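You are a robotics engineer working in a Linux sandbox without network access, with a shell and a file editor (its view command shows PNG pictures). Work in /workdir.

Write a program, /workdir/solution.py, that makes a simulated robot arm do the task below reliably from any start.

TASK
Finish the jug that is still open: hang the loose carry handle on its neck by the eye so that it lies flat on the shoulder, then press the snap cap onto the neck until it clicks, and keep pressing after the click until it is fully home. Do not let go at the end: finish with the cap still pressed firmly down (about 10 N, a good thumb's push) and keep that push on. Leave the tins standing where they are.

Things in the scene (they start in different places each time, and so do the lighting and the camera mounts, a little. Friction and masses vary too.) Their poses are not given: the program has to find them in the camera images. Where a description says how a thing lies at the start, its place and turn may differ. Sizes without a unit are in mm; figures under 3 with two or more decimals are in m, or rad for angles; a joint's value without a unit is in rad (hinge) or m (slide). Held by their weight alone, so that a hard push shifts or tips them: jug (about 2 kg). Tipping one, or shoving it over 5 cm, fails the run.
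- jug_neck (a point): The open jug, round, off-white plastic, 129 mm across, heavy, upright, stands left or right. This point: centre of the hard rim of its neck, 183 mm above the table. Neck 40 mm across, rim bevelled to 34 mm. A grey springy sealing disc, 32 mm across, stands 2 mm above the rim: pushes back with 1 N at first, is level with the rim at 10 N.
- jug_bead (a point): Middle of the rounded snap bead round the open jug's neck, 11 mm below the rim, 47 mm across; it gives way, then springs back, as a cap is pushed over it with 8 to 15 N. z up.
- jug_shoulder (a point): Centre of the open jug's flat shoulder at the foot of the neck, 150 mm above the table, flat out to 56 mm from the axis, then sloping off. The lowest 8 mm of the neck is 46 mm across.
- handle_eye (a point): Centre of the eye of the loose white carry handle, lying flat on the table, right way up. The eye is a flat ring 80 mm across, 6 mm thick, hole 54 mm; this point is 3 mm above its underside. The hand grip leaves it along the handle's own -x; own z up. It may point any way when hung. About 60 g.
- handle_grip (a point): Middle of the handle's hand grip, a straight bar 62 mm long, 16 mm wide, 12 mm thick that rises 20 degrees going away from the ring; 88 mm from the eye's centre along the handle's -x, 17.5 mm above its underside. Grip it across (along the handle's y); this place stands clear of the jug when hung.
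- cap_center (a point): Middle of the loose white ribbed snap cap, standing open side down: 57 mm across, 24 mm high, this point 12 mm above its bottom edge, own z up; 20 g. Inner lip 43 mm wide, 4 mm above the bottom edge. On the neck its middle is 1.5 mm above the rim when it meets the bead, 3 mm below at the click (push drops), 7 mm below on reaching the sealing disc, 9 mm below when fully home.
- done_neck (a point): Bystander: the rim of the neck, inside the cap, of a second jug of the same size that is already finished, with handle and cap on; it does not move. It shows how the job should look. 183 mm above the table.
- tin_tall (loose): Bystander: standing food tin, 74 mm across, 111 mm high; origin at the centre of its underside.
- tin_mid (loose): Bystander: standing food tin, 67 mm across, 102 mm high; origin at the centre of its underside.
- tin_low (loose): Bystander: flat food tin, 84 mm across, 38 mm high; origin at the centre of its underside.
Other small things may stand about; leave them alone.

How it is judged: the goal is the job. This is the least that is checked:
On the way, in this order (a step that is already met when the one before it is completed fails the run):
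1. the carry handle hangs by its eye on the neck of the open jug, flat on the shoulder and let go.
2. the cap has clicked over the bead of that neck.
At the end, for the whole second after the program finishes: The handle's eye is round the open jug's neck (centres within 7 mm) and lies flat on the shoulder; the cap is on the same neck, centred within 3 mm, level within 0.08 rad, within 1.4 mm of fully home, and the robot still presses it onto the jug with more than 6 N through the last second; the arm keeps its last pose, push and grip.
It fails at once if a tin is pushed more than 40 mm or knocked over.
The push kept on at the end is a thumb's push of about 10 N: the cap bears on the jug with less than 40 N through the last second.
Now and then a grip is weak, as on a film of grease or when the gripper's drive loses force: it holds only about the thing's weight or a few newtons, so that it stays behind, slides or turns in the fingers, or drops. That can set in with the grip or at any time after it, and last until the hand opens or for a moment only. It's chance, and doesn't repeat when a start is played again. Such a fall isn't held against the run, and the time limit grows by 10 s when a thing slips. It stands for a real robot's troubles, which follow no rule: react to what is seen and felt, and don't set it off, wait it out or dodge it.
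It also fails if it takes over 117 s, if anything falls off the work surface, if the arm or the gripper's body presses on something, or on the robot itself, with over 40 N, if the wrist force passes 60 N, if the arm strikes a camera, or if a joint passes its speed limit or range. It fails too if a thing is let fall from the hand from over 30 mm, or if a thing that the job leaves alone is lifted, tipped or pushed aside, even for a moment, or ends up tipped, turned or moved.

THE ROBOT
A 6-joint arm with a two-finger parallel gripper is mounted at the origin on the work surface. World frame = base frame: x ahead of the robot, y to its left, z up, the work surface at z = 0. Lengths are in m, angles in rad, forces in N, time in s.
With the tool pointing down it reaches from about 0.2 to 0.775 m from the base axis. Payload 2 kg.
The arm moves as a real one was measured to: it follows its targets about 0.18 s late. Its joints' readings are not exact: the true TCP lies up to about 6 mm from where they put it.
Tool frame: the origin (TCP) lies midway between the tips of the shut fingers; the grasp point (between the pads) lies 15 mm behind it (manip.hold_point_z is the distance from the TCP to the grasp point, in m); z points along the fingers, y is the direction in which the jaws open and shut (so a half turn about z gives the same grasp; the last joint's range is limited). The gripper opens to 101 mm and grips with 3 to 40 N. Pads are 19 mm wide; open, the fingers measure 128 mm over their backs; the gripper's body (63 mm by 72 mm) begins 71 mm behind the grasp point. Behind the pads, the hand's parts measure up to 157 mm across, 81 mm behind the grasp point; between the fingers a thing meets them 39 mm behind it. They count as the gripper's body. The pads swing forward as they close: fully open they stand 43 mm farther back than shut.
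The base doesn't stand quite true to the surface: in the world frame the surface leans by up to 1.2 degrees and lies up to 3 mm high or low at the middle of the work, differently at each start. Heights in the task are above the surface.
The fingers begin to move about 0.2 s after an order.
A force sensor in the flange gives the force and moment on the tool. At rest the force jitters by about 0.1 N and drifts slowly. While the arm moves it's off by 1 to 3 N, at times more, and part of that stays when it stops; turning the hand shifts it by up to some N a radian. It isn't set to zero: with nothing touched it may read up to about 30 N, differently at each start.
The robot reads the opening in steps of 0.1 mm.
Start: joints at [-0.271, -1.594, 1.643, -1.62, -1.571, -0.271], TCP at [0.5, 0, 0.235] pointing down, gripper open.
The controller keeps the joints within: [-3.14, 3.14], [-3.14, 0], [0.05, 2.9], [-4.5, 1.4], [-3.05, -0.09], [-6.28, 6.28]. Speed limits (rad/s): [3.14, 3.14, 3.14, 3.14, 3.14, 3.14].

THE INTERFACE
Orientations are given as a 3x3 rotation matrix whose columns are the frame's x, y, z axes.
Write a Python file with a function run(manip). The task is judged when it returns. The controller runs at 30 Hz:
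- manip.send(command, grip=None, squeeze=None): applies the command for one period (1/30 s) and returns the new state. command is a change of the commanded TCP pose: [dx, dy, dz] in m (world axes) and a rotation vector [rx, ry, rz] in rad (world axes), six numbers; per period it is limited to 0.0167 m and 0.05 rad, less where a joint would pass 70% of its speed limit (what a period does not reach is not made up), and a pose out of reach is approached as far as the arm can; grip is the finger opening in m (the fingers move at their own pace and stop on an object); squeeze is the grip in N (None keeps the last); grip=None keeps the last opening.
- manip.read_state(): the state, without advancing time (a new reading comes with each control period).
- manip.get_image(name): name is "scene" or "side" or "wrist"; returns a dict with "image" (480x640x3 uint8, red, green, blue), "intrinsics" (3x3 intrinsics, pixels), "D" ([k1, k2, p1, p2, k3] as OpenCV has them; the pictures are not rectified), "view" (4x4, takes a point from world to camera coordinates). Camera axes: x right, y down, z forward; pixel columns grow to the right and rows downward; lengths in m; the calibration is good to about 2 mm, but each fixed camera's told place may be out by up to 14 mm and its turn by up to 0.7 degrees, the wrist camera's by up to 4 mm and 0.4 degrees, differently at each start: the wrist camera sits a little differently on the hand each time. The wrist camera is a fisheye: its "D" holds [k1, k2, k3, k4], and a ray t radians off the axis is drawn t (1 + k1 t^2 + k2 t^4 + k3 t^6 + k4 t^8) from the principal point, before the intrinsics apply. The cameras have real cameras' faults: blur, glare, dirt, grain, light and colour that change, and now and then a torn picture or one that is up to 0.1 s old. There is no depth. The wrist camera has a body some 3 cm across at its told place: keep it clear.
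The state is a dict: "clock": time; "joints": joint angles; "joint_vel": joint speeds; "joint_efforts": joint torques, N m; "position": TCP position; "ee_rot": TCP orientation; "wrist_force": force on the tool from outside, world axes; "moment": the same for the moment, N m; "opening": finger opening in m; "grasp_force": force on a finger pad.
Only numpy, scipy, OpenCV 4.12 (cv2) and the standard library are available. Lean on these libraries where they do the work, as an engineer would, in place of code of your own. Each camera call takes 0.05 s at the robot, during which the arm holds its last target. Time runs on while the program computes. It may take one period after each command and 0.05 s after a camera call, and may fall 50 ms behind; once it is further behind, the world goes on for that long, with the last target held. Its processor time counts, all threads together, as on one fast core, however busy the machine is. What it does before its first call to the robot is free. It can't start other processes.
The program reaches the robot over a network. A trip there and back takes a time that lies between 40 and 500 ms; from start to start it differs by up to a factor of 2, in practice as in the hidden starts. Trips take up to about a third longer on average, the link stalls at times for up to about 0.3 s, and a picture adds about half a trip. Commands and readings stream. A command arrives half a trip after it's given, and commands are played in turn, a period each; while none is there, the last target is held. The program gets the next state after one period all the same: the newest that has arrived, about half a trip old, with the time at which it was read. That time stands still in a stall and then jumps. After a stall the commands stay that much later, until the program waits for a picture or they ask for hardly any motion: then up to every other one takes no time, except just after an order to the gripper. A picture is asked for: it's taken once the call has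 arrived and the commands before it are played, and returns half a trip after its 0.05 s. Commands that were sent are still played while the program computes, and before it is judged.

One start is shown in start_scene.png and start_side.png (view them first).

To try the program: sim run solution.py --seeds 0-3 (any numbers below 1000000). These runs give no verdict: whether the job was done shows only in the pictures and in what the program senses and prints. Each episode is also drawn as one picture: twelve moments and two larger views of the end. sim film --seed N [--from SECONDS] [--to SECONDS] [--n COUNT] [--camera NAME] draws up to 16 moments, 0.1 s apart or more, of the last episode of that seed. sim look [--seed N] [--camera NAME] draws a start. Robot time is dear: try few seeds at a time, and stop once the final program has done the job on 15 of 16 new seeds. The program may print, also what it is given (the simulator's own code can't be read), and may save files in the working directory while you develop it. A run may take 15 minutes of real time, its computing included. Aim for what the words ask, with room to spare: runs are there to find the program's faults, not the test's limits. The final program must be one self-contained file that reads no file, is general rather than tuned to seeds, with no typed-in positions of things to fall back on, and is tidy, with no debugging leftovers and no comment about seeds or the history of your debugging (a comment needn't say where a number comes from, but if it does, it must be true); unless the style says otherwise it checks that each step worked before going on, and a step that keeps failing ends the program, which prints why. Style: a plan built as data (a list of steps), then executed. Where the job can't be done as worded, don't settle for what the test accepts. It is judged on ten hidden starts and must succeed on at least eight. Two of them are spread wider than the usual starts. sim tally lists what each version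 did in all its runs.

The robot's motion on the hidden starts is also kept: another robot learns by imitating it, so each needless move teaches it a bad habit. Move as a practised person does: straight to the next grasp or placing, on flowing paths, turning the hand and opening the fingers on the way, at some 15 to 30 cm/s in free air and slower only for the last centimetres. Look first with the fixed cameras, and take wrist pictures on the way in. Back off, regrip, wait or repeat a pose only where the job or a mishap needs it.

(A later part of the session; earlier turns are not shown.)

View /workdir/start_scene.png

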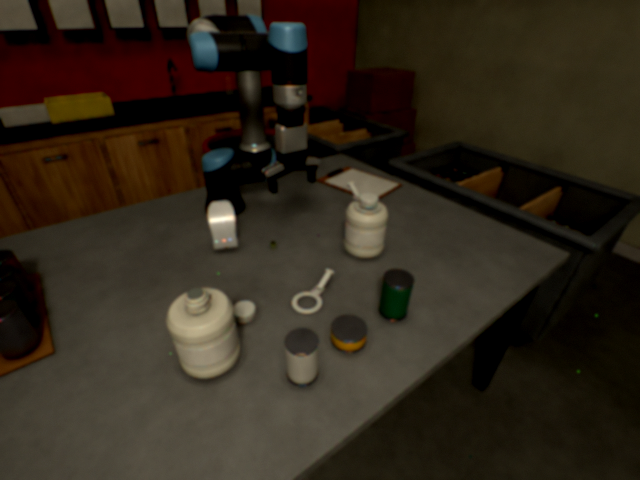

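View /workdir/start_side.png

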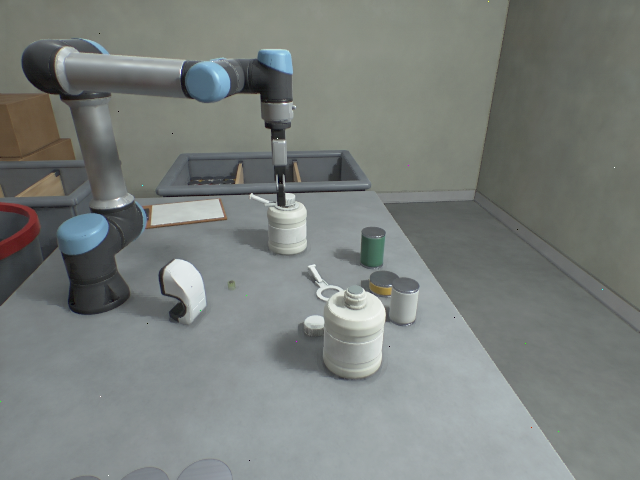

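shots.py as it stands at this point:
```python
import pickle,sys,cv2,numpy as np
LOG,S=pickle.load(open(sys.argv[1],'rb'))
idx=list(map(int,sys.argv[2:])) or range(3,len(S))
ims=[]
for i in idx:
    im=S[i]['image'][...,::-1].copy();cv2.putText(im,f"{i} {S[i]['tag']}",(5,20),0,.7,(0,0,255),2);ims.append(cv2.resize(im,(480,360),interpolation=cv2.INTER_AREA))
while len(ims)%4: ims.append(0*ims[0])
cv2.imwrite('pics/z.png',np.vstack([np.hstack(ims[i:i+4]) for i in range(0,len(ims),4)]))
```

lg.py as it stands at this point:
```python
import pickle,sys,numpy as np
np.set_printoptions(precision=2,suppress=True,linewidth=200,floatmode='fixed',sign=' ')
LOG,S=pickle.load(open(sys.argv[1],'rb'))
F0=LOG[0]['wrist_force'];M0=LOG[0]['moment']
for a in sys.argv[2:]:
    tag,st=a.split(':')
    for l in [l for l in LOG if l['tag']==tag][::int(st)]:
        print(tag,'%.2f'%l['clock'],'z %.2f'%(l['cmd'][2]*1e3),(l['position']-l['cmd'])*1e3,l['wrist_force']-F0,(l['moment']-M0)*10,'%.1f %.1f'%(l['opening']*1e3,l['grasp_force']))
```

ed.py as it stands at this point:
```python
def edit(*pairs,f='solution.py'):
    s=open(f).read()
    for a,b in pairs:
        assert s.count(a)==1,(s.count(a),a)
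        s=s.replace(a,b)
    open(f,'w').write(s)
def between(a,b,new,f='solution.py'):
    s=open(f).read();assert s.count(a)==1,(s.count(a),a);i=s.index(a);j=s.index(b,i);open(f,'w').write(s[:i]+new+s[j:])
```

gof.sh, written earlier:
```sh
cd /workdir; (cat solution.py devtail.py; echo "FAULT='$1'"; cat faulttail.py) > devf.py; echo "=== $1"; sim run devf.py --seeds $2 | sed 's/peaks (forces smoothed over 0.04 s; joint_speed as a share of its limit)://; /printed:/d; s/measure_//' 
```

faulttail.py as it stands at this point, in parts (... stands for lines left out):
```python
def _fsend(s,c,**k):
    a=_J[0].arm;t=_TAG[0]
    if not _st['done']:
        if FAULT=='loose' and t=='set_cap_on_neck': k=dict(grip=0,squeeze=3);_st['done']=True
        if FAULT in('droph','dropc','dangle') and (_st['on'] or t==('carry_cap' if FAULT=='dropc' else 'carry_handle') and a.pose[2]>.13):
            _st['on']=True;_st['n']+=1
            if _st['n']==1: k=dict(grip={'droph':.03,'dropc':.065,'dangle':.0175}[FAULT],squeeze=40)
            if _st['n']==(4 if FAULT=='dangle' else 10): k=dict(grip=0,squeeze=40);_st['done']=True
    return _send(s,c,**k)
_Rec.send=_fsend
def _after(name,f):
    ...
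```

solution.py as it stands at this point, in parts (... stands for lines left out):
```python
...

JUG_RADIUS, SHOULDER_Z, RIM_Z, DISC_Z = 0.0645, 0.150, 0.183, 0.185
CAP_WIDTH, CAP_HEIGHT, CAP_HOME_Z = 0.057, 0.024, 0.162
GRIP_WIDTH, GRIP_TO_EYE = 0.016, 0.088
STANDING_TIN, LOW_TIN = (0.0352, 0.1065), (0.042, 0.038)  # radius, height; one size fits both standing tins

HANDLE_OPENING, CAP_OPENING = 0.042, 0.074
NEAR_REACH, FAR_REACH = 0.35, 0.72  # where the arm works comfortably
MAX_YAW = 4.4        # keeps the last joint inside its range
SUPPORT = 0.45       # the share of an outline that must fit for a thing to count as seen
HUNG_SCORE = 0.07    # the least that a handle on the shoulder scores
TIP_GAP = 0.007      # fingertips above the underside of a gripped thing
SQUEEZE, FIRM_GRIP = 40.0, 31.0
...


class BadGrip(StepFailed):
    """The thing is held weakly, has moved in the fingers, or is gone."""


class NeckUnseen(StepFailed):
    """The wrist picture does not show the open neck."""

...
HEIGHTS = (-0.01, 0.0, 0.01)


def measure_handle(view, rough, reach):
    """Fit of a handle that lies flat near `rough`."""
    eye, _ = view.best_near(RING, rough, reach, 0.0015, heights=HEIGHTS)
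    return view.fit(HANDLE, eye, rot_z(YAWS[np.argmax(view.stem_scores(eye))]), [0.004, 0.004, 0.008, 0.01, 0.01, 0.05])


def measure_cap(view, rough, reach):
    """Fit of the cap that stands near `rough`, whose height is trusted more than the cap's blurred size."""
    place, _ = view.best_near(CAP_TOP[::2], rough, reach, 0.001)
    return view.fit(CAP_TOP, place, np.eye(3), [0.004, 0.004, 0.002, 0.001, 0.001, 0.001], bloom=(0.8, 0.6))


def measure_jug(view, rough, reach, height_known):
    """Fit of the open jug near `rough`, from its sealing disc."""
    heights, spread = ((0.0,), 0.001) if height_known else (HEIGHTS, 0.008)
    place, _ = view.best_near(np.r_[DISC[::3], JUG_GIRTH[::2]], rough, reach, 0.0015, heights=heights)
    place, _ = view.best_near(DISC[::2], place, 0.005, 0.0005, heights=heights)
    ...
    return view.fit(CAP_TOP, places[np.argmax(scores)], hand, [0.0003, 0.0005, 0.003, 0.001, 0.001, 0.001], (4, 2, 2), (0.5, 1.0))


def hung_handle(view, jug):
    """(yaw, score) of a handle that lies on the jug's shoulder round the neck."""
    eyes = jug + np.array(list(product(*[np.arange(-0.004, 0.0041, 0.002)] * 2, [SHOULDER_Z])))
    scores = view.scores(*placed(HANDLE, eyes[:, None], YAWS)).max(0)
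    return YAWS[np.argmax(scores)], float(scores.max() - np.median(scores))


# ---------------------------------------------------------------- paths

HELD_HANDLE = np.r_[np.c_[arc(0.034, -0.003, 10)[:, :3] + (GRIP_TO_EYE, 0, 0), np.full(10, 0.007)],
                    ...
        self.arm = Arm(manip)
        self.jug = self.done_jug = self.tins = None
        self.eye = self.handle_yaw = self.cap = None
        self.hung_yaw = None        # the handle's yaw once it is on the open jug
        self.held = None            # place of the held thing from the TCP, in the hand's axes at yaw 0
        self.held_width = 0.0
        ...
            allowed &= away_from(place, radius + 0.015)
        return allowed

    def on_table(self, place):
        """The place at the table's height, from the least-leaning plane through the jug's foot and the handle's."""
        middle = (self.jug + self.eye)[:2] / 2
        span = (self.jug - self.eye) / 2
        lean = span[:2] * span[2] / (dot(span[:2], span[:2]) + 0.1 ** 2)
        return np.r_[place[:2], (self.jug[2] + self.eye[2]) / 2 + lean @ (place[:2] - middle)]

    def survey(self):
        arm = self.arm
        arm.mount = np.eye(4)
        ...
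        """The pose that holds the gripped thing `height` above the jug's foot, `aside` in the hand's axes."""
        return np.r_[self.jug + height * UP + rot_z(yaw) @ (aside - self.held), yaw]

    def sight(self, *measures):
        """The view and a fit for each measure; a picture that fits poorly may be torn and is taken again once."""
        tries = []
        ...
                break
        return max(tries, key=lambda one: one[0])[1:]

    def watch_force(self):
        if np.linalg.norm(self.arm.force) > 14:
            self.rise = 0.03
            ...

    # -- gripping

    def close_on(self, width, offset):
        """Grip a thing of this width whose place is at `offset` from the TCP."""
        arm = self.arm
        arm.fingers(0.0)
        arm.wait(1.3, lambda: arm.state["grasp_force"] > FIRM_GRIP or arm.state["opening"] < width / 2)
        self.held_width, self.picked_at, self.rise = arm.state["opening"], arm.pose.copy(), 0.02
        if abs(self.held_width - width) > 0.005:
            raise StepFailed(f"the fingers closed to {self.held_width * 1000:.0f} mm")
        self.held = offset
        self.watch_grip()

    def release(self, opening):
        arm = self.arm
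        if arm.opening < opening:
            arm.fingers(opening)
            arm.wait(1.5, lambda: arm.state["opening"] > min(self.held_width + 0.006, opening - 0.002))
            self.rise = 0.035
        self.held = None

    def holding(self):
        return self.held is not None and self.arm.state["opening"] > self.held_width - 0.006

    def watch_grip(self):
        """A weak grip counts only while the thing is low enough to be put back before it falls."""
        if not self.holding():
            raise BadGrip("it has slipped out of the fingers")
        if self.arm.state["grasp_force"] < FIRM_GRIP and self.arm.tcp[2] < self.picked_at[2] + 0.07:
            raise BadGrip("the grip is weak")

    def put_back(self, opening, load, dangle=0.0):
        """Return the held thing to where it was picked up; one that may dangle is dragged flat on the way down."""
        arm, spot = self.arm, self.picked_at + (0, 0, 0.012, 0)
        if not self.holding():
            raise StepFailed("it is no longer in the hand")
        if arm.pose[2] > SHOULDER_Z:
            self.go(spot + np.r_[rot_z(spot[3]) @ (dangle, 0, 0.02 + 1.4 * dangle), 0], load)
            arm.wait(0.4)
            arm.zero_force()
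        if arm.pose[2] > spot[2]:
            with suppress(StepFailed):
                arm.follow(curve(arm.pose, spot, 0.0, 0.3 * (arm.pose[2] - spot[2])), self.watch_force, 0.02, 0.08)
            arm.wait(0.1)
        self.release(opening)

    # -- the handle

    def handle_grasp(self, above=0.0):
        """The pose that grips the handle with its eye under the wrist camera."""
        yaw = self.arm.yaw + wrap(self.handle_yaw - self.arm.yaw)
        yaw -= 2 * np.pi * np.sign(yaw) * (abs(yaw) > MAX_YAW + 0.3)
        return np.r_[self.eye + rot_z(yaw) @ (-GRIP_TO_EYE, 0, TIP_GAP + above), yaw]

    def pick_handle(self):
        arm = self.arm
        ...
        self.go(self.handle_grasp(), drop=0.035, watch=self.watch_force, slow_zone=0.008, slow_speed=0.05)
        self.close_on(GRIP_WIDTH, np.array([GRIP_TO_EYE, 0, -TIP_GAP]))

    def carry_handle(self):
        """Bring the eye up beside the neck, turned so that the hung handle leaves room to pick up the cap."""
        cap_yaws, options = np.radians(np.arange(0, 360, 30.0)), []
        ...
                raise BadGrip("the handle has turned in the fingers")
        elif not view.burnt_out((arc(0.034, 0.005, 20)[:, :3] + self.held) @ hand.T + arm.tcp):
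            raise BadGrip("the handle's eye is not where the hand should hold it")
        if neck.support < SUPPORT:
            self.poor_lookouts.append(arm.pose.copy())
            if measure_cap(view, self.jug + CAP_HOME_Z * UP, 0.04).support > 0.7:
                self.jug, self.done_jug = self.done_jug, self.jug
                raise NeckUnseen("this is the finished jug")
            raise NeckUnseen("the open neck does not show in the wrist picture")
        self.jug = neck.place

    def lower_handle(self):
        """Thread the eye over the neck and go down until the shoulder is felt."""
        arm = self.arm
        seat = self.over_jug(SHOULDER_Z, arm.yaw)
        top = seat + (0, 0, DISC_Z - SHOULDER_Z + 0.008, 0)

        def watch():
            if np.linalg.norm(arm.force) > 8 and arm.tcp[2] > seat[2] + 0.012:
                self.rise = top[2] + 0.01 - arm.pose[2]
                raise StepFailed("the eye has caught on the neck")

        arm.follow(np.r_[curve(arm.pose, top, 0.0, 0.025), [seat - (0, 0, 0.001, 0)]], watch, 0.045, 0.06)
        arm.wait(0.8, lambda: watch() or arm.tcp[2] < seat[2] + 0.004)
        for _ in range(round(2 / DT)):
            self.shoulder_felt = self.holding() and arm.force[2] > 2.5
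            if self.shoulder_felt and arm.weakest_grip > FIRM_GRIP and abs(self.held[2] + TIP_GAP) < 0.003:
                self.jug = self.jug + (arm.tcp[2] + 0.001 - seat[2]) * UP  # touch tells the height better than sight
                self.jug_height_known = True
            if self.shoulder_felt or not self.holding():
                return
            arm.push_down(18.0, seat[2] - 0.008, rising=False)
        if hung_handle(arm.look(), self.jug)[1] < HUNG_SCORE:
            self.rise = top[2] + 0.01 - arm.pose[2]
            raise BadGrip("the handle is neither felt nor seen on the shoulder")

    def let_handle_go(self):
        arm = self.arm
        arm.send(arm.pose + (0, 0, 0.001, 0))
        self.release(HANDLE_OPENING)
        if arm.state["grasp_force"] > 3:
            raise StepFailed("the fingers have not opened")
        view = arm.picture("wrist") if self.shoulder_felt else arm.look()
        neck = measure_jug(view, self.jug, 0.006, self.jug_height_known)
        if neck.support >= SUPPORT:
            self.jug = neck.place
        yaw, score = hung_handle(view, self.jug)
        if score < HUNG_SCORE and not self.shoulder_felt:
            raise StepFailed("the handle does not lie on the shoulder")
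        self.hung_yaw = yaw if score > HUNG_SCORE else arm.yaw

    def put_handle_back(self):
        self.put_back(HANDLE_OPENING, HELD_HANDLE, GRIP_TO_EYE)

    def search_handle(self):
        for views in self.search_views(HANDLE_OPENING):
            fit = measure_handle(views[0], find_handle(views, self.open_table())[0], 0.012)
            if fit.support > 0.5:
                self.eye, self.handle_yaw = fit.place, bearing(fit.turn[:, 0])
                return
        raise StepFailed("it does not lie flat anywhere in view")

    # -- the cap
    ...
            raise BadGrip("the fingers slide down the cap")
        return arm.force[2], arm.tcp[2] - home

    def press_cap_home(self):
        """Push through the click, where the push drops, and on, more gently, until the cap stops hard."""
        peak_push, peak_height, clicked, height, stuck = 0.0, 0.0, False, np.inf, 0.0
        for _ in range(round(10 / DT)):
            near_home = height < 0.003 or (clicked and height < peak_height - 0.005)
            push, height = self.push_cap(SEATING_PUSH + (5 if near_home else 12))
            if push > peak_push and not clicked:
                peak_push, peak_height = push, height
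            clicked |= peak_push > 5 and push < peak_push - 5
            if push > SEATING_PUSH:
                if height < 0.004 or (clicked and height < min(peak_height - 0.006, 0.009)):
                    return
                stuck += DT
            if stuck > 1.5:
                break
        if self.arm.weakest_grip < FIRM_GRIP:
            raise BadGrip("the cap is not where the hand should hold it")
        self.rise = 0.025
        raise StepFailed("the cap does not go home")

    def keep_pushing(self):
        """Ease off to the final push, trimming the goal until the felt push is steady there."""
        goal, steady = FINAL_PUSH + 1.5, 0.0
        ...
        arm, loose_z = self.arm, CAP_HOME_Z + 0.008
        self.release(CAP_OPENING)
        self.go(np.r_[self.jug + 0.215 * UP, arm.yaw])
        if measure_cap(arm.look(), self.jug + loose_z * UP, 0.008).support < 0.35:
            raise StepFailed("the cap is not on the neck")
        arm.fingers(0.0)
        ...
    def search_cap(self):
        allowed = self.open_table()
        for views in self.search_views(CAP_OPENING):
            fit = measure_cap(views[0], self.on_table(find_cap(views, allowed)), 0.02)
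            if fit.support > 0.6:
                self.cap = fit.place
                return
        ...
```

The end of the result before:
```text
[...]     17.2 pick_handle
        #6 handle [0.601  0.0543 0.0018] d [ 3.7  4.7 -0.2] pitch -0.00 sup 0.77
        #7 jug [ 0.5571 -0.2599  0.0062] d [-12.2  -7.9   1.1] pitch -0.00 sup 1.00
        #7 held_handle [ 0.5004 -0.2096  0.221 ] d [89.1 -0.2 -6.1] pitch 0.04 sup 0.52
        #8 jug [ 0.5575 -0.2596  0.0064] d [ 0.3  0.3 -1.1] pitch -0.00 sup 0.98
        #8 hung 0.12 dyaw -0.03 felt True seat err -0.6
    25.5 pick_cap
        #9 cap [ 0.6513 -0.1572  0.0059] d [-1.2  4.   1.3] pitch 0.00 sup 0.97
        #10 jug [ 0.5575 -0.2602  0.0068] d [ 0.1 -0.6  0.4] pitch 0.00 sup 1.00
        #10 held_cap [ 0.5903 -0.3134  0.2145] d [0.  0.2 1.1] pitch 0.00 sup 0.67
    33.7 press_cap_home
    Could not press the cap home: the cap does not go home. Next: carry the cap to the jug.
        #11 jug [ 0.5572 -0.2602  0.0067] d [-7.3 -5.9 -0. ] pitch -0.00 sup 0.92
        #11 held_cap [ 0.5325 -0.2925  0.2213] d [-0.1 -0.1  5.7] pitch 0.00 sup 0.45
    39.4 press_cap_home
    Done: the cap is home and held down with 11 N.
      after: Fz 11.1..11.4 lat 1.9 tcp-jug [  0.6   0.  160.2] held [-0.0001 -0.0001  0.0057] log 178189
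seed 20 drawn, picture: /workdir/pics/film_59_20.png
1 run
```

```bash
cd /workdir; cp data/ex_125052.pkl data/flipped.pkl; python3 shots.py data/flipped.pkl 4 5 7 15; cp pics/z.png pics/z0.png; python3 shots.py data/ex_53489.pkl 4 5 6 7 8 11 12 14; python3 lg.py data/ex_178189.pkl press_cap_home:8 | cut -c10-
```

View /workdir/pics/z0.png

View /workdir/pics/z.png

```text
_home 33.69 z 186.63 [ 1.07 -2.14 11.36] [-3.47 -3.04 -0.07] [ 0.10 -0.08 -1.77] 55.9 41.3
_home 33.96 z 186.11 [ 0.07 -0.12  2.67] [-3.39 -3.28 -0.39] [-0.28 -0.24 -1.97] 55.9 41.3
_home 34.23 z 183.47 [ 0.15 -0.03  3.66] [-3.40 -2.16  4.21] [ 1.79  0.79 -1.99] 55.9 41.7
_home 34.49 z 182.34 [ 0.10 -0.24  3.11] [-5.18 -2.68  7.99] [-2.55  8.13 -2.16] 55.9 41.9
_home 34.76 z 181.31 [ 0.29 -0.22  3.18] [-6.19 -0.42 14.48] [ 5.82 11.58 -2.82] 55.9 42.5
_home 35.02 z 180.37 [ 0.53 -0.18  2.96] [-5.13  0.51 16.60] [ 8.88  9.15 -2.61] 55.9 42.6
_home 35.29 z 179.64 [ 0.48 -0.28  2.96] [-6.02 -1.11 15.86] [ 4.14 11.62 -2.25] 55.9 42.4
_home 35.56 z 178.56 [ 0.35 -0.46  3.02] [-7.15 -1.52 16.41] [ 2.65 15.13 -2.47] 55.9 42.5
_home 35.83 z 177.80 [ 0.46 -0.40  2.94] [-6.90 -0.94 18.20] [ 4.75 15.41 -2.32] 55.9 42.6
_home 36.09 z 177.04 [ 0.46 -0.39  2.92] [-7.29 -0.91 18.57] [ 4.77 16.99 -2.29] 55.9 42.6
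_home 36.36 z 176.34 [ 0.49 -0.43  2.87] [-7.24 -0.54 19.53] [ 5.32 17.22 -2.36] 55.9 42.6
_home 36.62 z 175.68 [ 0.55 -0.41  2.91] [-7.37 -0.21 20.32] [ 6.22 17.17 -2.52] 55.9 42.6
_home 36.89 z 175.14 [ 0.57 -0.38  2.78] [-7.79  0.06 20.30] [ 6.75 17.96 -2.50] 55.9 42.7
_home 39.62 z 182.06 [-0.15 -0.13  3.87] [-3.81 -2.45  0.44] [-0.37 -0.40 -1.97] 55.9 41.4
_home 39.89 z 179.21 [ 0.25  0.26  3.27] [-1.65 -0.35  1.12] [ 5.54 -6.19 -2.00] 55.9 41.5
_home 40.16 z 177.74 [ 0.27  0.24  3.38] [-1.23 -1.04  1.19] [ 5.51 -6.24 -1.81] 55.9 41.5
_home 40.42 z 175.67 [ 0.37  0.18  3.46] [-1.93 -0.71  5.21] [ 6.98 -5.54 -1.81] 55.9 41.8
_home 40.69 z 174.37 [ 0.72  0.36  3.18] [-0.06  1.29  6.45] [ 13.49 -13.43  -2.02] 55.9 41.9
_home 40.95 z 172.49 [ 0.74  0.55  3.39] [ 1.96  2.58  4.48] [ 16.35 -19.00  -2.06] 55.9 41.7
_home 41.23 z 170.57 [ 0.50  0.57  3.36] [ 1.56  2.71  2.88] [ 16.86 -17.05  -2.11] 55.9 41.6
_home 41.49 z 168.71 [ 0.41  0.41  3.35] [ 1.46  1.34  0.80] [ 11.41 -15.78  -2.09] 55.9 41.4
_home 41.76 z 167.36 [-0.06 -0.05  2.57] [-2.22 -2.62  0.04] [-1.23 -3.26 -1.94] 55.9 41.6
_home 42.02 z 166.18 [ 0.01 -0.22  2.60] [-4.52 -3.21  4.17] [-1.72  3.21 -1.67] 55.9 41.9
_home 42.29 z 165.15 [ 0.13 -0.35  2.40] [-5.98 -3.38  8.09] [-1.71  6.21 -1.85] 55.9 42.3
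_home 42.56 z 164.68 [ 0.29 -0.44  2.28] [-7.40 -2.05 13.77] [ 2.08 11.40 -1.42] 55.9 42.8
```

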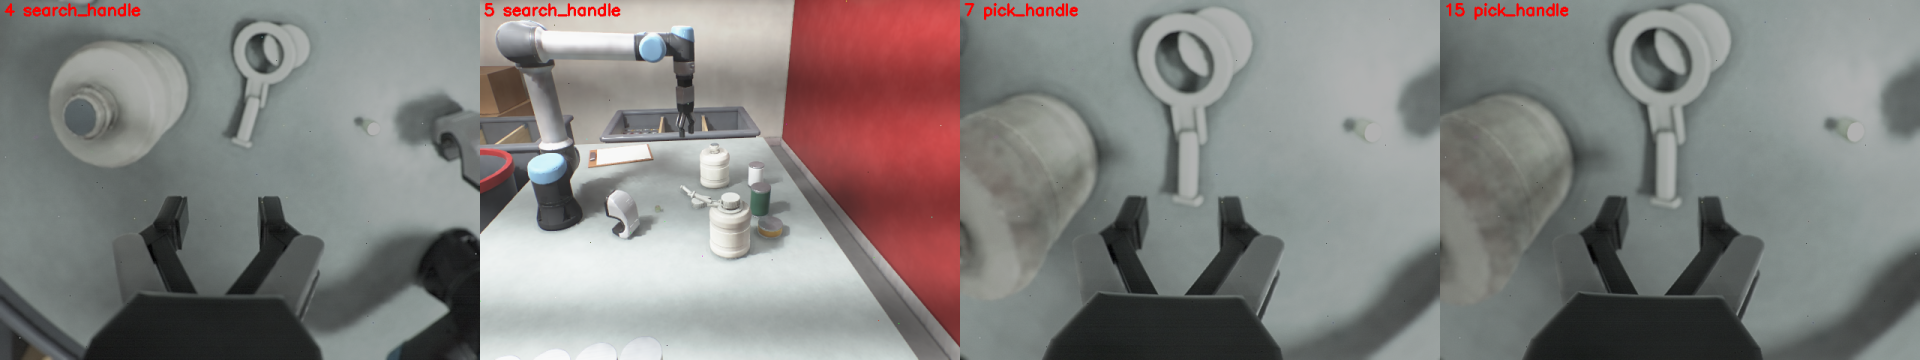

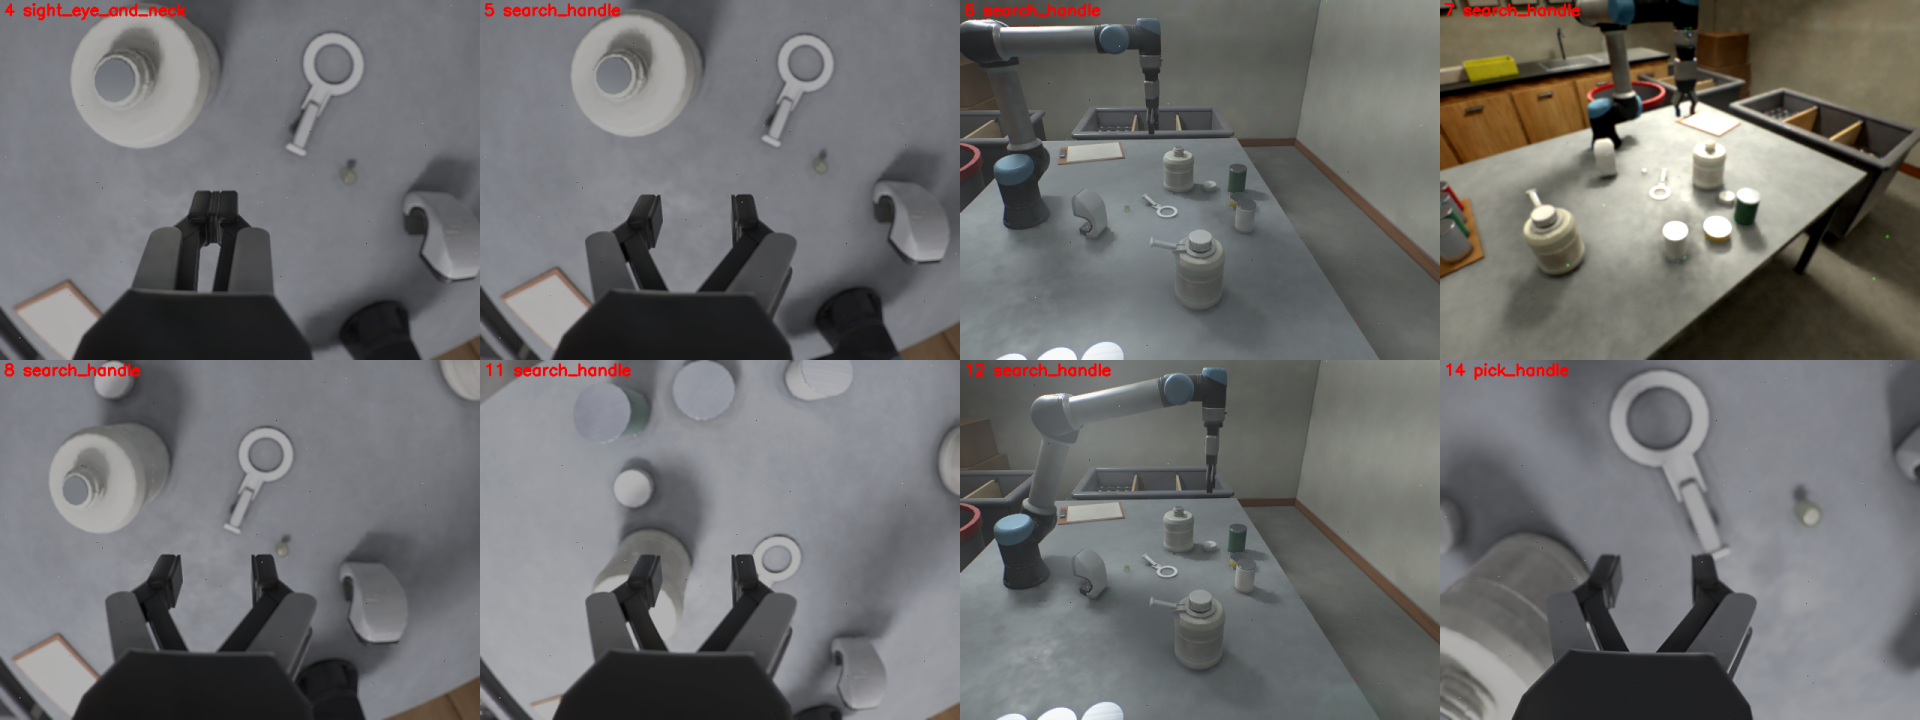

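```bash
cd /workdir; python3 - <<'E'
from ed import *
between("def hung_handle(","# ---------------------------------------------------------------- paths",'''def hung_handle(view, jug):
    """(yaw, score) of the stem of a handle that lies on the jug's shoulder round the neck."""
    eyes = jug + np.array(list(product(*[np.arange(-0.004, 0.0041, 0.002)] * 2, [SHOULDER_Z])))
    scores = view.scores(*placed(STEM, eyes[:, None], YAWS)).max(0)
    return YAWS[np.argmax(scores)], float(scores.max())


''')
between("def measure_handle(","def measure_cap(",'''def measure_handle(view, rough, reach):
    """Fit of a handle near `rough`. It lies flat, unless after a fall it clearly leans on something."""
    def fit_at(heights, tilt):
        eye, _ = view.best_near(RING, rough, reach, 0.0015, heights=heights)
        yaw = YAWS[np.argmax(view.stem_scores(eye))]
        return view.fit(HANDLE, eye, rot_z(yaw), [0.004, 0.004, 0.008, tilt, tilt, 0.05], (6, 5, 3, 2))

    flat = fit_at(HEIGHTS, 0.01)
    if flat.support > 0.6:
        return flat
    leaning = fit_at((0.01, 0.02), 0.2)
    return leaning if leaning.support > flat.support + 0.15 else flat


''')
between("    def close_on(self","    def release(",'''    def close_on(self, width, offset):
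        """Grip a thing of this width whose place is at `offset` from the TCP.

        The fingers are not told to shut, so that if it drops they do not swing down over it.
        """
        arm = self.arm
        arm.fingers(width - 0.009)
        arm.wait(1.3, lambda: arm.state["grasp_force"] > FIRM_GRIP or arm.state["opening"] < width - 0.007)
        self.held_width, self.picked_at, self.rise = arm.state["opening"], arm.pose.copy(), 0.02
        if abs(self.held_width - width) > 0.005:
            raise Dropped(f"the fingers closed to {self.held_width * 1000:.0f} mm")
        self.held = offset
        self.watch_grip()

''')
between("    def holding(self)","    # -- the handle",'''    def watch_grip(self):
        """A weak grip counts only while the thing is low enough to be put back before it falls."""
        if self.arm.state["opening"] < self.held_width - 0.004:
            raise Dropped("it has slipped out of the fingers")
        if self.arm.state["grasp_force"] < FIRM_GRIP and self.arm.tcp[2] < self.picked_at[2] + 0.07:
            raise BadGrip("the grip is weak")

    def put_back(self, opening, load, dangle=0.0):
        """Return the held thing to where it was picked up; one that may dangle is dragged flat on the way down.

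        It is let go just above the table, since it may have slid down in the fingers or out of them.
        """
        arm, spot = self.arm, self.picked_at + (0, 0, 0.017, 0)

        def watch():
            self.watch_force()
            if arm.state["opening"] < self.held_width - 0.004:
                raise Dropped("it has slipped out of the fingers")

        if arm.pose[2] > SHOULDER_Z:
            self.go(spot + np.r_[rot_z(spot[3]) @ (dangle, 0, 0.02 + 1.4 * dangle), 0], load)
            arm.wait(0.4)
            arm.zero_force()
        if arm.pose[2] > spot[2]:
            with suppress(StepFailed):
                arm.follow(curve(arm.pose, spot, 0.0, 0.3 * (arm.pose[2] - spot[2])), watch, 0.02, 0.08)
            arm.wait(0.2)
        self.release(opening)

''')
between("    def handle_grasp(","    def carry_handle",'''    def handle_grasp(self, grip):
        """The pose that grips the handle with its eye under the wrist camera."""
        yaw = self.arm.yaw + wrap(self.handle_yaw - self.arm.yaw)
        yaw -= 2 * np.pi * np.sign(yaw) * (abs(yaw) > MAX_YAW + 0.3)
        return np.r_[grip + (TIP_GAP - GRIP[2]) * UP, yaw]

    def pick_handle(self):
        arm = self.arm
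        arm.fingers(HANDLE_OPENING)
        self.go(self.handle_grasp(self.eye + rot_z(self.handle_yaw) @ GRIP + 0.085 * UP))
        _, fit = self.sight(lambda view: measure_handle(view, self.eye, 0.039))
        if fit.support < SUPPORT:
            raise StepFailed("the handle does not show where it was expected")
        self.eye, self.handle_yaw = fit.place, bearing(fit.turn[:, 0])
        if self.table_spot is None:
            self.table_spot = fit.place
        grip = fit.place + fit.turn @ GRIP
        grip[2] = max(grip[2], self.on_table(grip)[2] + GRIP[2] - 0.003)
        self.go(self.handle_grasp(grip), drop=0.035, watch=self.watch_force, slow_zone=0.008, slow_speed=0.05)
        self.close_on(GRIP_WIDTH, (self.eye - arm.pose[:3]) @ rot_z(arm.yaw))

''')
between("    def on_table(","    def survey(",'''    def on_table(self, place):
        """The place at the table's height, from the least-leaning plane through the jug's foot and `table_spot`."""
        middle, span = (self.jug + self.table_spot) / 2, (self.jug - self.table_spot) / 2
        lean = span[:2] * span[2] / (dot(span[:2], span[:2]) + 0.1 ** 2)
        return np.r_[place[:2], middle[2] + lean @ (place - middle)[:2]]

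''')
between("    def lower_handle(","    def put_handle_back",'''    def lower_handle(self):
        """Thread the eye over the neck and go down until the shoulder is felt."""
        arm, self.shoulder_felt = self.arm, False
        seat = self.over_jug(SHOULDER_Z, arm.yaw)
        top = seat + (0, 0, DISC_Z - SHOULDER_Z + 0.008, 0)

        def watch():
            self.rise = max(top[2] + 0.01 - arm.pose[2], 0)
            self.watch_grip()
            if np.linalg.norm(arm.force) > 8 and arm.tcp[2] > seat[2] + 0.012:
                raise StepFailed("the eye has caught on the neck")

        arm.follow(np.r_[curve(arm.pose, top, 0.0, 0.025), [seat - (0, 0, 0.001, 0)]], watch, 0.045, 0.06)
        for _ in range(round(2.5 / DT)):
            watch()
            arrived = arm.tcp[2] < seat[2] + 0.004
            if arm.force[2] > (2.5 if arrived else 6.0):
                self.shoulder_felt = True
                break
            arm.push_down(18.0, seat[2] - 0.008 if arrived else arm.pose[2], rising=False)
        if not self.shoulder_felt and hung_handle(arm.look(), self.jug)[1] < HUNG_SCORE:
            raise BadGrip("the handle is neither felt nor seen on the shoulder")
        if self.shoulder_felt and arm.weakest_grip > FIRM_GRIP and abs(self.held[2] + TIP_GAP) < 0.003:
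            self.jug = self.jug + (arm.tcp[2] + 0.001 - seat[2]) * UP  # touch tells the height better than sight
            self.jug_height_known = True

    def let_handle_go(self):
        arm = self.arm
        arm.send(arm.pose + (0, 0, 0.001, 0))
        self.release(HANDLE_OPENING)
        if arm.state["grasp_force"] > 3:
            raise StepFailed("the fingers have not opened")
        view = arm.picture("wrist") if self.shoulder_felt else arm.look()
        neck = measure_jug(view, self.jug, 0.006, self.jug_height_known)
        if neck.support >= SUPPORT:
            self.jug = neck.place
        yaw, score = hung_handle(view, self.jug)
        if score < HUNG_SCORE and not self.shoulder_felt:
            raise StepFailed("the handle does not lie on the shoulder")
        self.hung_yaw = arm.yaw if self.shoulder_felt else yaw

''')
between("        if neck.support < SUPPORT:\n","        self.jug = neck.place\n\n    def lower",'''        if neck.support < 0.6 and measure_cap(view, self.jug + CAP_HOME_Z * UP, 0.04).support > neck.support + 0.3:
            self.jug, self.done_jug = self.done_jug, self.jug
            raise NeckUnseen("this is the finished jug")
        if neck.support < SUPPORT:
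            self.poor_lookouts.append(arm.pose.copy())
            raise NeckUnseen("the open neck does not show in the wrist picture")
''')
between("PLAN = [","TRIES = ",'''HANDLE_MISHAPS = {Dropped: "search for the handle", BadGrip: "put the handle back"}
CAP_MISHAPS = {Dropped: "search for the cap", BadGrip: "put the cap back"}
PRESS_MISHAPS = {BadGrip: "put the fingertips on the cap"}

PLAN = [
    Step("survey the table", Job.survey, {StepFailed: "survey the table"}),
    Step("pick up the handle", Job.pick_handle, HANDLE_MISHAPS | {StepFailed: "search for the handle"}),
    Step("carry the handle to the jug", Job.carry_handle, HANDLE_MISHAPS),
    Step("sight the eye and the neck", Job.sight_eye_and_neck, HANDLE_MISHAPS | {NeckUnseen: "carry the handle to the jug"}),
    Step("lower the handle onto the shoulder", Job.lower_handle,
         HANDLE_MISHAPS | {Dropped: "let go of the handle", StepFailed: "carry the handle to the jug"}),
    Step("let go of the handle", Job.let_handle_go, {StepFailed: "search for the handle"}),
    Step("pick up the cap", Job.pick_cap, CAP_MISHAPS | {StepFailed: "search for the cap"}),
    Step("carry the cap to the jug", Job.carry_cap, CAP_MISHAPS),
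    Step("sight the cap and the neck", Job.sight_cap_and_neck, CAP_MISHAPS),
    Step("set the cap on the neck", Job.set_cap_on_neck, PRESS_MISHAPS),
    Step("press the cap home", Job.press_cap_home, PRESS_MISHAPS | {Jammed: "put the cap back"}),
    Step("keep the push on", Job.keep_pushing, PRESS_MISHAPS),
]
REMEDIES = [
    Step("put the handle back", Job.put_handle_back, {}, "pick up the handle"),
    Step("search for the handle", Job.search_handle, {}, "pick up the handle"),
    Step("put the cap back", Job.put_cap_back, {}, "pick up the cap"),
    Step("search for the cap", Job.search_cap, {}, "pick up the cap"),
    Step("put the fingertips on the cap", Job.put_fingertips_on_cap, {StepFailed: "search for the cap"}, "press the cap home"),
]
''')
between("    def press_cap_home(self):","    def keep_pushing",'''    def press_cap_home(self):
        """Push through the click, where the push drops, and on, more gently, until the cap stops hard."""
        peak_push, peak_height, clicked, height, stuck = 0.0, 0.0, False, np.inf, 0.0
        for _ in range(round(10 / DT)):
            near_home = height < 0.003 or (clicked and height < peak_height - 0.005)
            push, height = self.push_cap(SEATING_PUSH + (5 if near_home else 12))
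            if push > peak_push and not clicked:
                peak_push, peak_height = push, height
            clicked |= peak_push > 5 and push < peak_push - 5
            if push > SEATING_PUSH and (height < 0.004 or (clicked and height < min(peak_height - 0.006, 0.009))):
                return
            if push > 12 and height > 0.016 and self.arm.weakest_grip > FIRM_GRIP:
                self.rise = 0.025
                raise Jammed("the cap stands on the rim")
            stuck += DT * (push > SEATING_PUSH)
            if stuck > 1.5:
                break
        raise BadGrip("the cap does not go home")

''')
edit(('''class NeckUnseen(''','''class Dropped(BadGrip):
    """The thing is not in the fingers."""


class Jammed(StepFailed):
    """The cap has met the neck off centre."""


class NeckUnseen('''),
("is held weakly, has moved in the fingers, or is gone.","is not held as it should be."),
("GRIP_WIDTH, GRIP_TO_EYE = 0.016, 0.088\n","GRIP_WIDTH, GRIP_TO_EYE = 0.016, 0.088\nGRIP = np.array([-GRIP_TO_EYE, 0.0, 0.0175])  # the middle of the hand grip, in the handle's axes\n"),
("HUNG_SCORE = 0.07 ","HUNG_SCORE = 0.18 "),
("        self.hung_yaw = None ","        self.table_spot = None      # where the handle lay at first: a well measured point of the table\n        self.hung_yaw = None "),
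("self.open_table())[0], 0.012)\n            if fit.support > 0.5:","self.open_table())[0], 0.033)\n            if fit.support > 0.5:"),
("allowed)), 0.02)\n","allowed)), 0.035)\n"),
("""        if measure_cap(arm.look(), self.jug + loose_z * UP, 0.008).support < 0.35:""","""        if measure_jug(arm.look(), self.jug, 0.006, True).support > 0.6:"""),
("""it does not lie flat anywhere in view""","""it does not lie right way up anywhere in view"""),
)
between("    def sight(self","    def watch_force",'''    def sight(self, measure):
        """A wrist view and the measure's fit to it; one that fits poorly may be torn and is taken again once."""
        view = self.arm.look()
        fit = measure(view)
        if fit.support < SUPPORT:
            view = self.arm.look()
            fit = measure(view)
        return view, fit

''')
s=open('faulttail.py').read()
s=s.replace("k=dict(grip=0,squeeze=40)","k=dict(grip=a.opening,squeeze=40)").replace("k=dict(grip=0,squeeze=3)","k=dict(grip=a.opening,squeeze=3)")
s=s.replace("    return _send(s,c,**k)","""        if FAULT in('lateh','latec') and (_st['on'] or t==('set_cap_on_neck' if FAULT=='latec' else 'lower_handle') and a.pose[2]-_J[0].jug[2]<.19):
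            _st['on']=True;_st['n']+=1
            if _st['n']==1: k=dict(grip={'lateh':.022,'latec':.063}[FAULT],squeeze=40)
            if _st['n']==7: k=dict(grip=a.opening,squeeze=40);_st['done']=True
    return _send(s,c,**k)""")
open('faulttail.py','w').write(s)
E
cat > t12.py <<'E'
from solution import *
import pickle
np.set_printoptions(precision=3,suppress=True)
S=pickle.load(open('data/flipped.pkl','rb'))[1]
for i in (4,7,15):
    s=S[i];f=measure_handle(View('wrist',s,s['mount']),np.array([.521,.063,.003]),.039);print(f.place,Rotation.from_matrix(f.turn).as_euler('xyz'),f.support,f.place+f.turn@GRIP)
E
python3 t12.py; bash gof.sh dangle 11; bash gof.sh lateh 14; bash gof.sh latec 15;  bash gof.sh off 20; bash gof.sh loose 23
```

```text
[0.522 0.063 0.013] [-0.357 -0.248 -0.843] 0.8688524590163934 [0.467 0.134 0.008]
[0.522 0.065 0.016] [-0.399 -0.197 -0.831] 0.7704918032786885 [0.466 0.136 0.015]
[0.522 0.065 0.017] [-0.407 -0.214 -0.831] 0.7540983606557377 [0.467 0.136 0.014]
=== dangle
seed 11: ran (60.37 s, 3.1 s of it while the program computed)
   {'wrist_N': 6.07, 'joint_speed': 0.36}
    0.0 pick_handle
        #3 handle [ 0.4156 -0.1023 -0.0005] d [ 0.1  2.5 -2.5] pitch 0.00 sup 0.89
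    Could not carry the handle to the jug: it has slipped out of the fingers. Next: search for the handle.
    7.3 search_handle
        #6 handle [0.5211 0.0605 0.0132] d [-0.8  0.9 10.9] pitch -0.26 sup 0.87
    9.0 pick_handle
        #7 handle [0.5207 0.062  0.0172] d [-0.4  1.5  4. ] pitch -0.21 sup 0.75
        #8 jug [ 0.5913  0.2201 -0.001 ] d [ 2.8  7.  -5.4] pitch -0.00 sup 1.00
        #8 held_handle [0.5623 0.1354 0.2164] d [92.6 -7.6  7.9] pitch -0.01 sup 0.26
    Could not sight the eye and the neck: the handle's eye is not where the hand should hold it. Next: put the handle back.
    15.0 put_handle_back
    18.5 pick_handle
        #9 handle [0.5228 0.066  0.017 ] d [ 2.1  4.  -0.2] pitch -0.21 sup 0.54
        #10 jug [ 0.5914  0.2202 -0.0012] d [ 2.9  7.1 -5.6] pitch -0.00 sup 1.00
        #10 held_handle [0.5615 0.137  0.2114] d [93.1 -6.   2.7] pitch 0.01 sup 0.25
    Could not sight the eye and the neck: the handle's eye is not where the hand should hold it. Next: put the handle back.
    23.5 put_handle_back
    26.9 pick_handle
        #11 handle [0.5244 0.0716 0.0164] d [ 1.6  5.6 -0.6] pitch -0.20 sup 0.75
        #12 jug [ 0.5914  0.2201 -0.0012] d [ 2.9  7.  -5.6] pitch -0.00 sup 1.00
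        #12 held_handle [0.5591 0.137  0.1788] d [ 92.6  -6.6 -30.5] pitch 0.31 sup 0.25
    Could not sight the eye and the neck: the handle's eye is not where the hand should hold it. Next: put the handle back.
    31.8 put_handle_back
    35.2 pick_handle
        #13 handle [0.527  0.0779 0.0167] d [2.6 6.3 0.2] pitch -0.19 sup 0.82
        #14 jug [ 0.5913  0.2201 -0.001 ] d [ 2.8  6.9 -5.4] pitch -0.00 sup 1.00
        #14 held_handle [0.5619 0.137  0.2123] d [93.4 -5.4  3.2] pitch 0.08 sup 0.28
    Could not sight the eye and the neck: the handle's eye is not where the hand should hold it. Next: put the handle back.
    40.2 put_handle_back
    43.5 pick_handle
        #15 handle [0.5297 0.0835 0.015 ] d [ 2.6  5.6 -1.7] pitch -0.17 sup 0.84
        #16 jug [ 0.5913  0.22   -0.0011] d [ 2.8  6.9 -5.5] pitch -0.00 sup 1.00
        #16 held_handle [0.5709 0.1348 0.2154] d [92.3 -5.1  4.6] pitch 0.00 sup 0.25
    Could not sight the eye and the neck: the handle's eye is not where the hand should hold it. Next: put the handle back.
    48.8 put_handle_back
    52.0 pick_handle
        #17 handle [0.532  0.0889 0.0138] d [ 2.4  5.5 -1.2] pitch -0.16 sup 0.82
        #18 jug [ 0.5913  0.2201 -0.0014] d [ 2.8  6.9 -5.8] pitch -0.00 sup 0.98
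        #18 held_handle [0.5799 0.1333 0.2167] d [92.4 -4.9  4.8] pitch 0.00 sup 0.23
    Stopped: could not sight the eye and the neck: the handle's eye is not where the hand should hold it.
      after: Fz -0.2..0.0 lat 0.3 tcp-jug [-95.6 -48.4 207.4] held [ 0.0895 -0.0061  0.0075] log 125052
seed 11 drawn, picture: /workdir/pics/film_60_11.png
1 run
=== lateh
seed 14: ran (31.31 s, 1.25 s of it while the program computed)
   {'wrist_N': 26.27, 'joint_speed': 0.43}
    0.0 pick_handle
        #3 handle [0.4826 0.1139 0.0022] d [ 3.3 -1.1  3.8] pitch 0.00 sup 0.84
    Could not carry the handle to the jug: the grip is weak. Next: put the handle back.
    6.7 put_handle_back
    7.2 pick_handle
        #4 handle [0.483  0.1136 0.0021] d [ 0.4 -0.3 -0. ] pitch 0.00 sup 0.85
        #5 jug [ 0.632  -0.2347  0.005 ] d [ 0.7 -0.1  3.1] pitch -0.00 sup 0.98
        #5 held_handle [ 0.7081 -0.2109  0.2165] d [87.2 -0.4 -7.4] pitch 0.00 sup 0.62
    Could not lower the handle onto the shoulder: it has slipped out of the fingers. Next: let go of the handle.
        #6 jug [ 0.6318 -0.234   0.0065] d [-0.2  0.6  1.5] pitch -0.00 sup 0.62
        #6 hung 0.32 dyaw -0.07 felt False seat err -1.5
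    16.3 pick_cap
        #7 cap [ 0.6727 -0.1102  0.0057] d [-0.6 -0.8  0.6] pitch 0.00 sup 1.00
        #8 jug [ 0.6322 -0.2345  0.0053] d [ 0.4 -0.5 -1.2] pitch 0.00 sup 0.85
        #8 held_cap [ 0.6448 -0.1771  0.2172] d [-0.   0.5  3.7] pitch -0.00 sup 0.55
    23.5 press_cap_home
    Done: the cap is home and held down with 13 N.
      after: Fz 12.2..12.7 lat 1.3 tcp-jug [ -0.2  -0.4 160.5] held [-0.      0.0005  0.0037] log 103281
seed 14 drawn, picture: /workdir/pics/film_61_14.png
1 run
=== latec
seed 15: ran (40.62 s, 1.16 s of it while the program computed)
   {'wrist_N': 24.14, 'joint_speed': 0.41}
    0.0 pick_handle
        #3 handle [ 0.4647 -0.1845 -0.002 ] d [-1.3 -1.2 -0.5] pitch -0.00 sup 0.80
    Could not carry the handle to the jug: the grip is weak. Next: put the handle back.
    6.9 put_handle_back
    7.4 pick_handle
        #4 handle [ 0.4648 -0.1856 -0.0019] d [ 0.1 -1.   0.1] pitch -0.00 sup 0.80
        #5 jug [0.5254 0.2887 0.0048] d [-0.8  2.7  4. ] pitch 0.00 sup 1.00
        #5 held_handle [0.5246 0.2045 0.2151] d [88.1  0.4 -7.5] pitch 0.02 sup 0.56
        #6 jug [0.5254 0.2898 0.0063] d [-0.1  1.1 -0.1] pitch -0.00 sup 0.79
        #6 hung 0.32 dyaw -0.02 felt True seat err -1.7
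    15.6 pick_cap
        #7 cap [0.6984 0.1077 0.0047] d [ 3.4 -3.7  1.3] pitch 0.00 sup 0.95
    Could not carry the cap to the jug: the grip is weak. Next: put the cap back.
    20.4 put_cap_back
    20.8 pick_cap
        #8 cap [0.6991 0.1078 0.0042] d [0.7 0.2 0.8] pitch 0.00 sup 0.93
        #9 jug [0.5265 0.2886 0.0062] d [ 1.1 -1.2 -0.1] pitch -0.00 sup 1.00
        #9 held_cap [0.5885 0.2982 0.2154] d [0.1 0.5 2.1] pitch 0.00 sup 0.70
    27.3 press_cap_home
    Could not press the cap home: the cap does not go home. Next: put the fingertips on the cap.
    30.4 put_fingertips_on_cap
        #10 jug [0.5252 0.2919 0.0062] d [-1.3  3.3  0. ] pitch 0.00 sup 0.12
    33.4 press_cap_home
    Done: the cap is home and held down with 13 N.
      after: Fz 12.0..12.5 lat 0.4 tcp-jug [  0.1   0.1 185.1] held [-0.    -0.    -0.024] log 36951
seed 15 drawn, picture: /workdir/pics/film_62_15.png
1 run
=== off
seed 20: ran (53.18 s, 1.77 s of it while the program computed)
   {'wrist_N': 25.97, 'joint_speed': 0.36}
    0.0 pick_handle
        #3 handle [0.5973 0.0495 0.0024] d [-0.9 -1.4  3.2] pitch -0.00 sup 0.80
        #4 jug [ 0.5572 -0.26    0.0055] d [-4.7  4.3  3.2] pitch -0.00 sup 0.94
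        #4 held_handle [ 0.4901 -0.2269  0.2187] d [88.9 -0.1 -5.5] pitch -0.10 sup 0.46
    Could not lower the handle onto the shoulder: the eye has caught on the neck. Next: carry the handle to the jug.
        #5 jug [ 0.5585 -0.2604  0.009 ] d [-10.7  -8.4   3.5] pitch 0.00 sup 0.96
        #5 held_handle [ 0.6491 -0.2649  0.2491] d [89.8 -0.1 23.2] pitch -0.25 sup 0.25
    Could not sight the eye and the neck: the handle's eye is not where the hand should hold it. Next: put the handle back.
    12.1 put_handle_back
    16.6 pick_handle
        #6 handle [0.6015 0.0561 0.0022] d [ 4.2  6.6 -0.2] pitch -0.00 sup 0.77
        #7 jug [ 0.5571 -0.2599  0.0063] d [-12.1  -7.9   0.8] pitch -0.00 sup 0.98
        #7 held_handle [ 0.5006 -0.2091  0.2215] d [89.  -0.1 -5.7] pitch 0.03 sup 0.51
        #8 jug [ 0.5575 -0.2596  0.0066] d [ 0.3  0.2 -1.3] pitch -0.00 sup 0.96
        #8 hung 0.39 dyaw 0.03 felt True seat err -0.4
    24.9 pick_cap
        #9 cap [ 0.6512 -0.1572  0.006 ] d [-1.2  3.9  1. ] pitch -0.00 sup 0.97
        #10 jug [ 0.5576 -0.2602  0.007 ] d [ 0.2 -0.6  0.3] pitch 0.00 sup 0.98
        #10 held_cap [ 0.5898 -0.3137  0.2147] d [0.1 0.2 1.1] pitch 0.00 sup 0.65
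    33.0 press_cap_home
    Could not press the cap home: the cap stands on the rim. Next: put the cap back.
    34.0 put_cap_back
    37.3 pick_cap
        #11 cap [ 0.6508 -0.1545  0.0062] d [-0.5  2.7  1. ] pitch -0.00 sup 0.92
        #12 jug [ 0.5578 -0.2603  0.0074] d [-6.8 -6.1  0.4] pitch 0.00 sup 0.94
        #12 held_cap [ 0.5969 -0.3083  0.2151] d [0.  0.2 1.1] pitch 0.00 sup 0.68
    44.2 press_cap_home
    Done: the cap is home and held down with 13 N.
      after: Fz 11.9..12.5 lat 1.0 tcp-jug [ -0.3  -0.3 158.5] held [0.     0.0002 0.0011] log 178189
seed 20 drawn, picture: /workdir/pics/film_63_20.png
1 run
=== loose
seed 23: ran (32.38 s, 1.53 s of it while the program computed)
   {'wrist_N': 24.47, 'joint_speed': 0.28}
    0.0 pick_handle
        #3 handle [ 0.5003 -0.186   0.0079] d [-2.5  2.5  3.4] pitch 0.00 sup 0.92
        #4 jug [0.6218 0.2835 0.0024] d [0.4 0.3 1.9] pitch -0.00 sup 0.96
        #4 held_handle [0.5931 0.2044 0.2129] d [89.2 -2.1 -9.5] pitch -0.01 sup 0.61
        #5 jug [0.6223 0.2831 0.0036] d [ 0.5 -0.4 -0.4] pitch 0.00 sup 0.92
        #5 hung 0.47 dyaw -0.02 felt True seat err -1.2
    11.3 pick_cap
        #6 cap [0.4809 0.1912 0.0076] d [ 5.9 -5.8  2.7] pitch 0.00 sup 0.95
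        #7 jug [0.6217 0.2824 0.0035] d [-0.6 -0.7 -0.1] pitch -0.00 sup 0.98
        #7 held_cap [0.5753 0.2397 0.2106] d [-0.1 -0.6 -0. ] pitch 0.00 sup 0.62
    18.6 press_cap_home
    Could not press the cap home: the fingers slide down the cap. Next: put the fingertips on the cap.
    22.9 put_fingertips_on_cap
        #8 jug [0.6167 0.2774 0.0035] d [-5. -5.  0.] pitch -0.00 sup 0.00
    25.9 press_cap_home
    Done: the cap is home and held down with 13 N.
      after: Fz 12.5..12.9 lat 0.3 tcp-jug [  0.1   0.1 186.6] held [-0.    -0.    -0.024] log 217733
seed 23 drawn, picture: /workdir/pics/film_64_23.png
1 run
```

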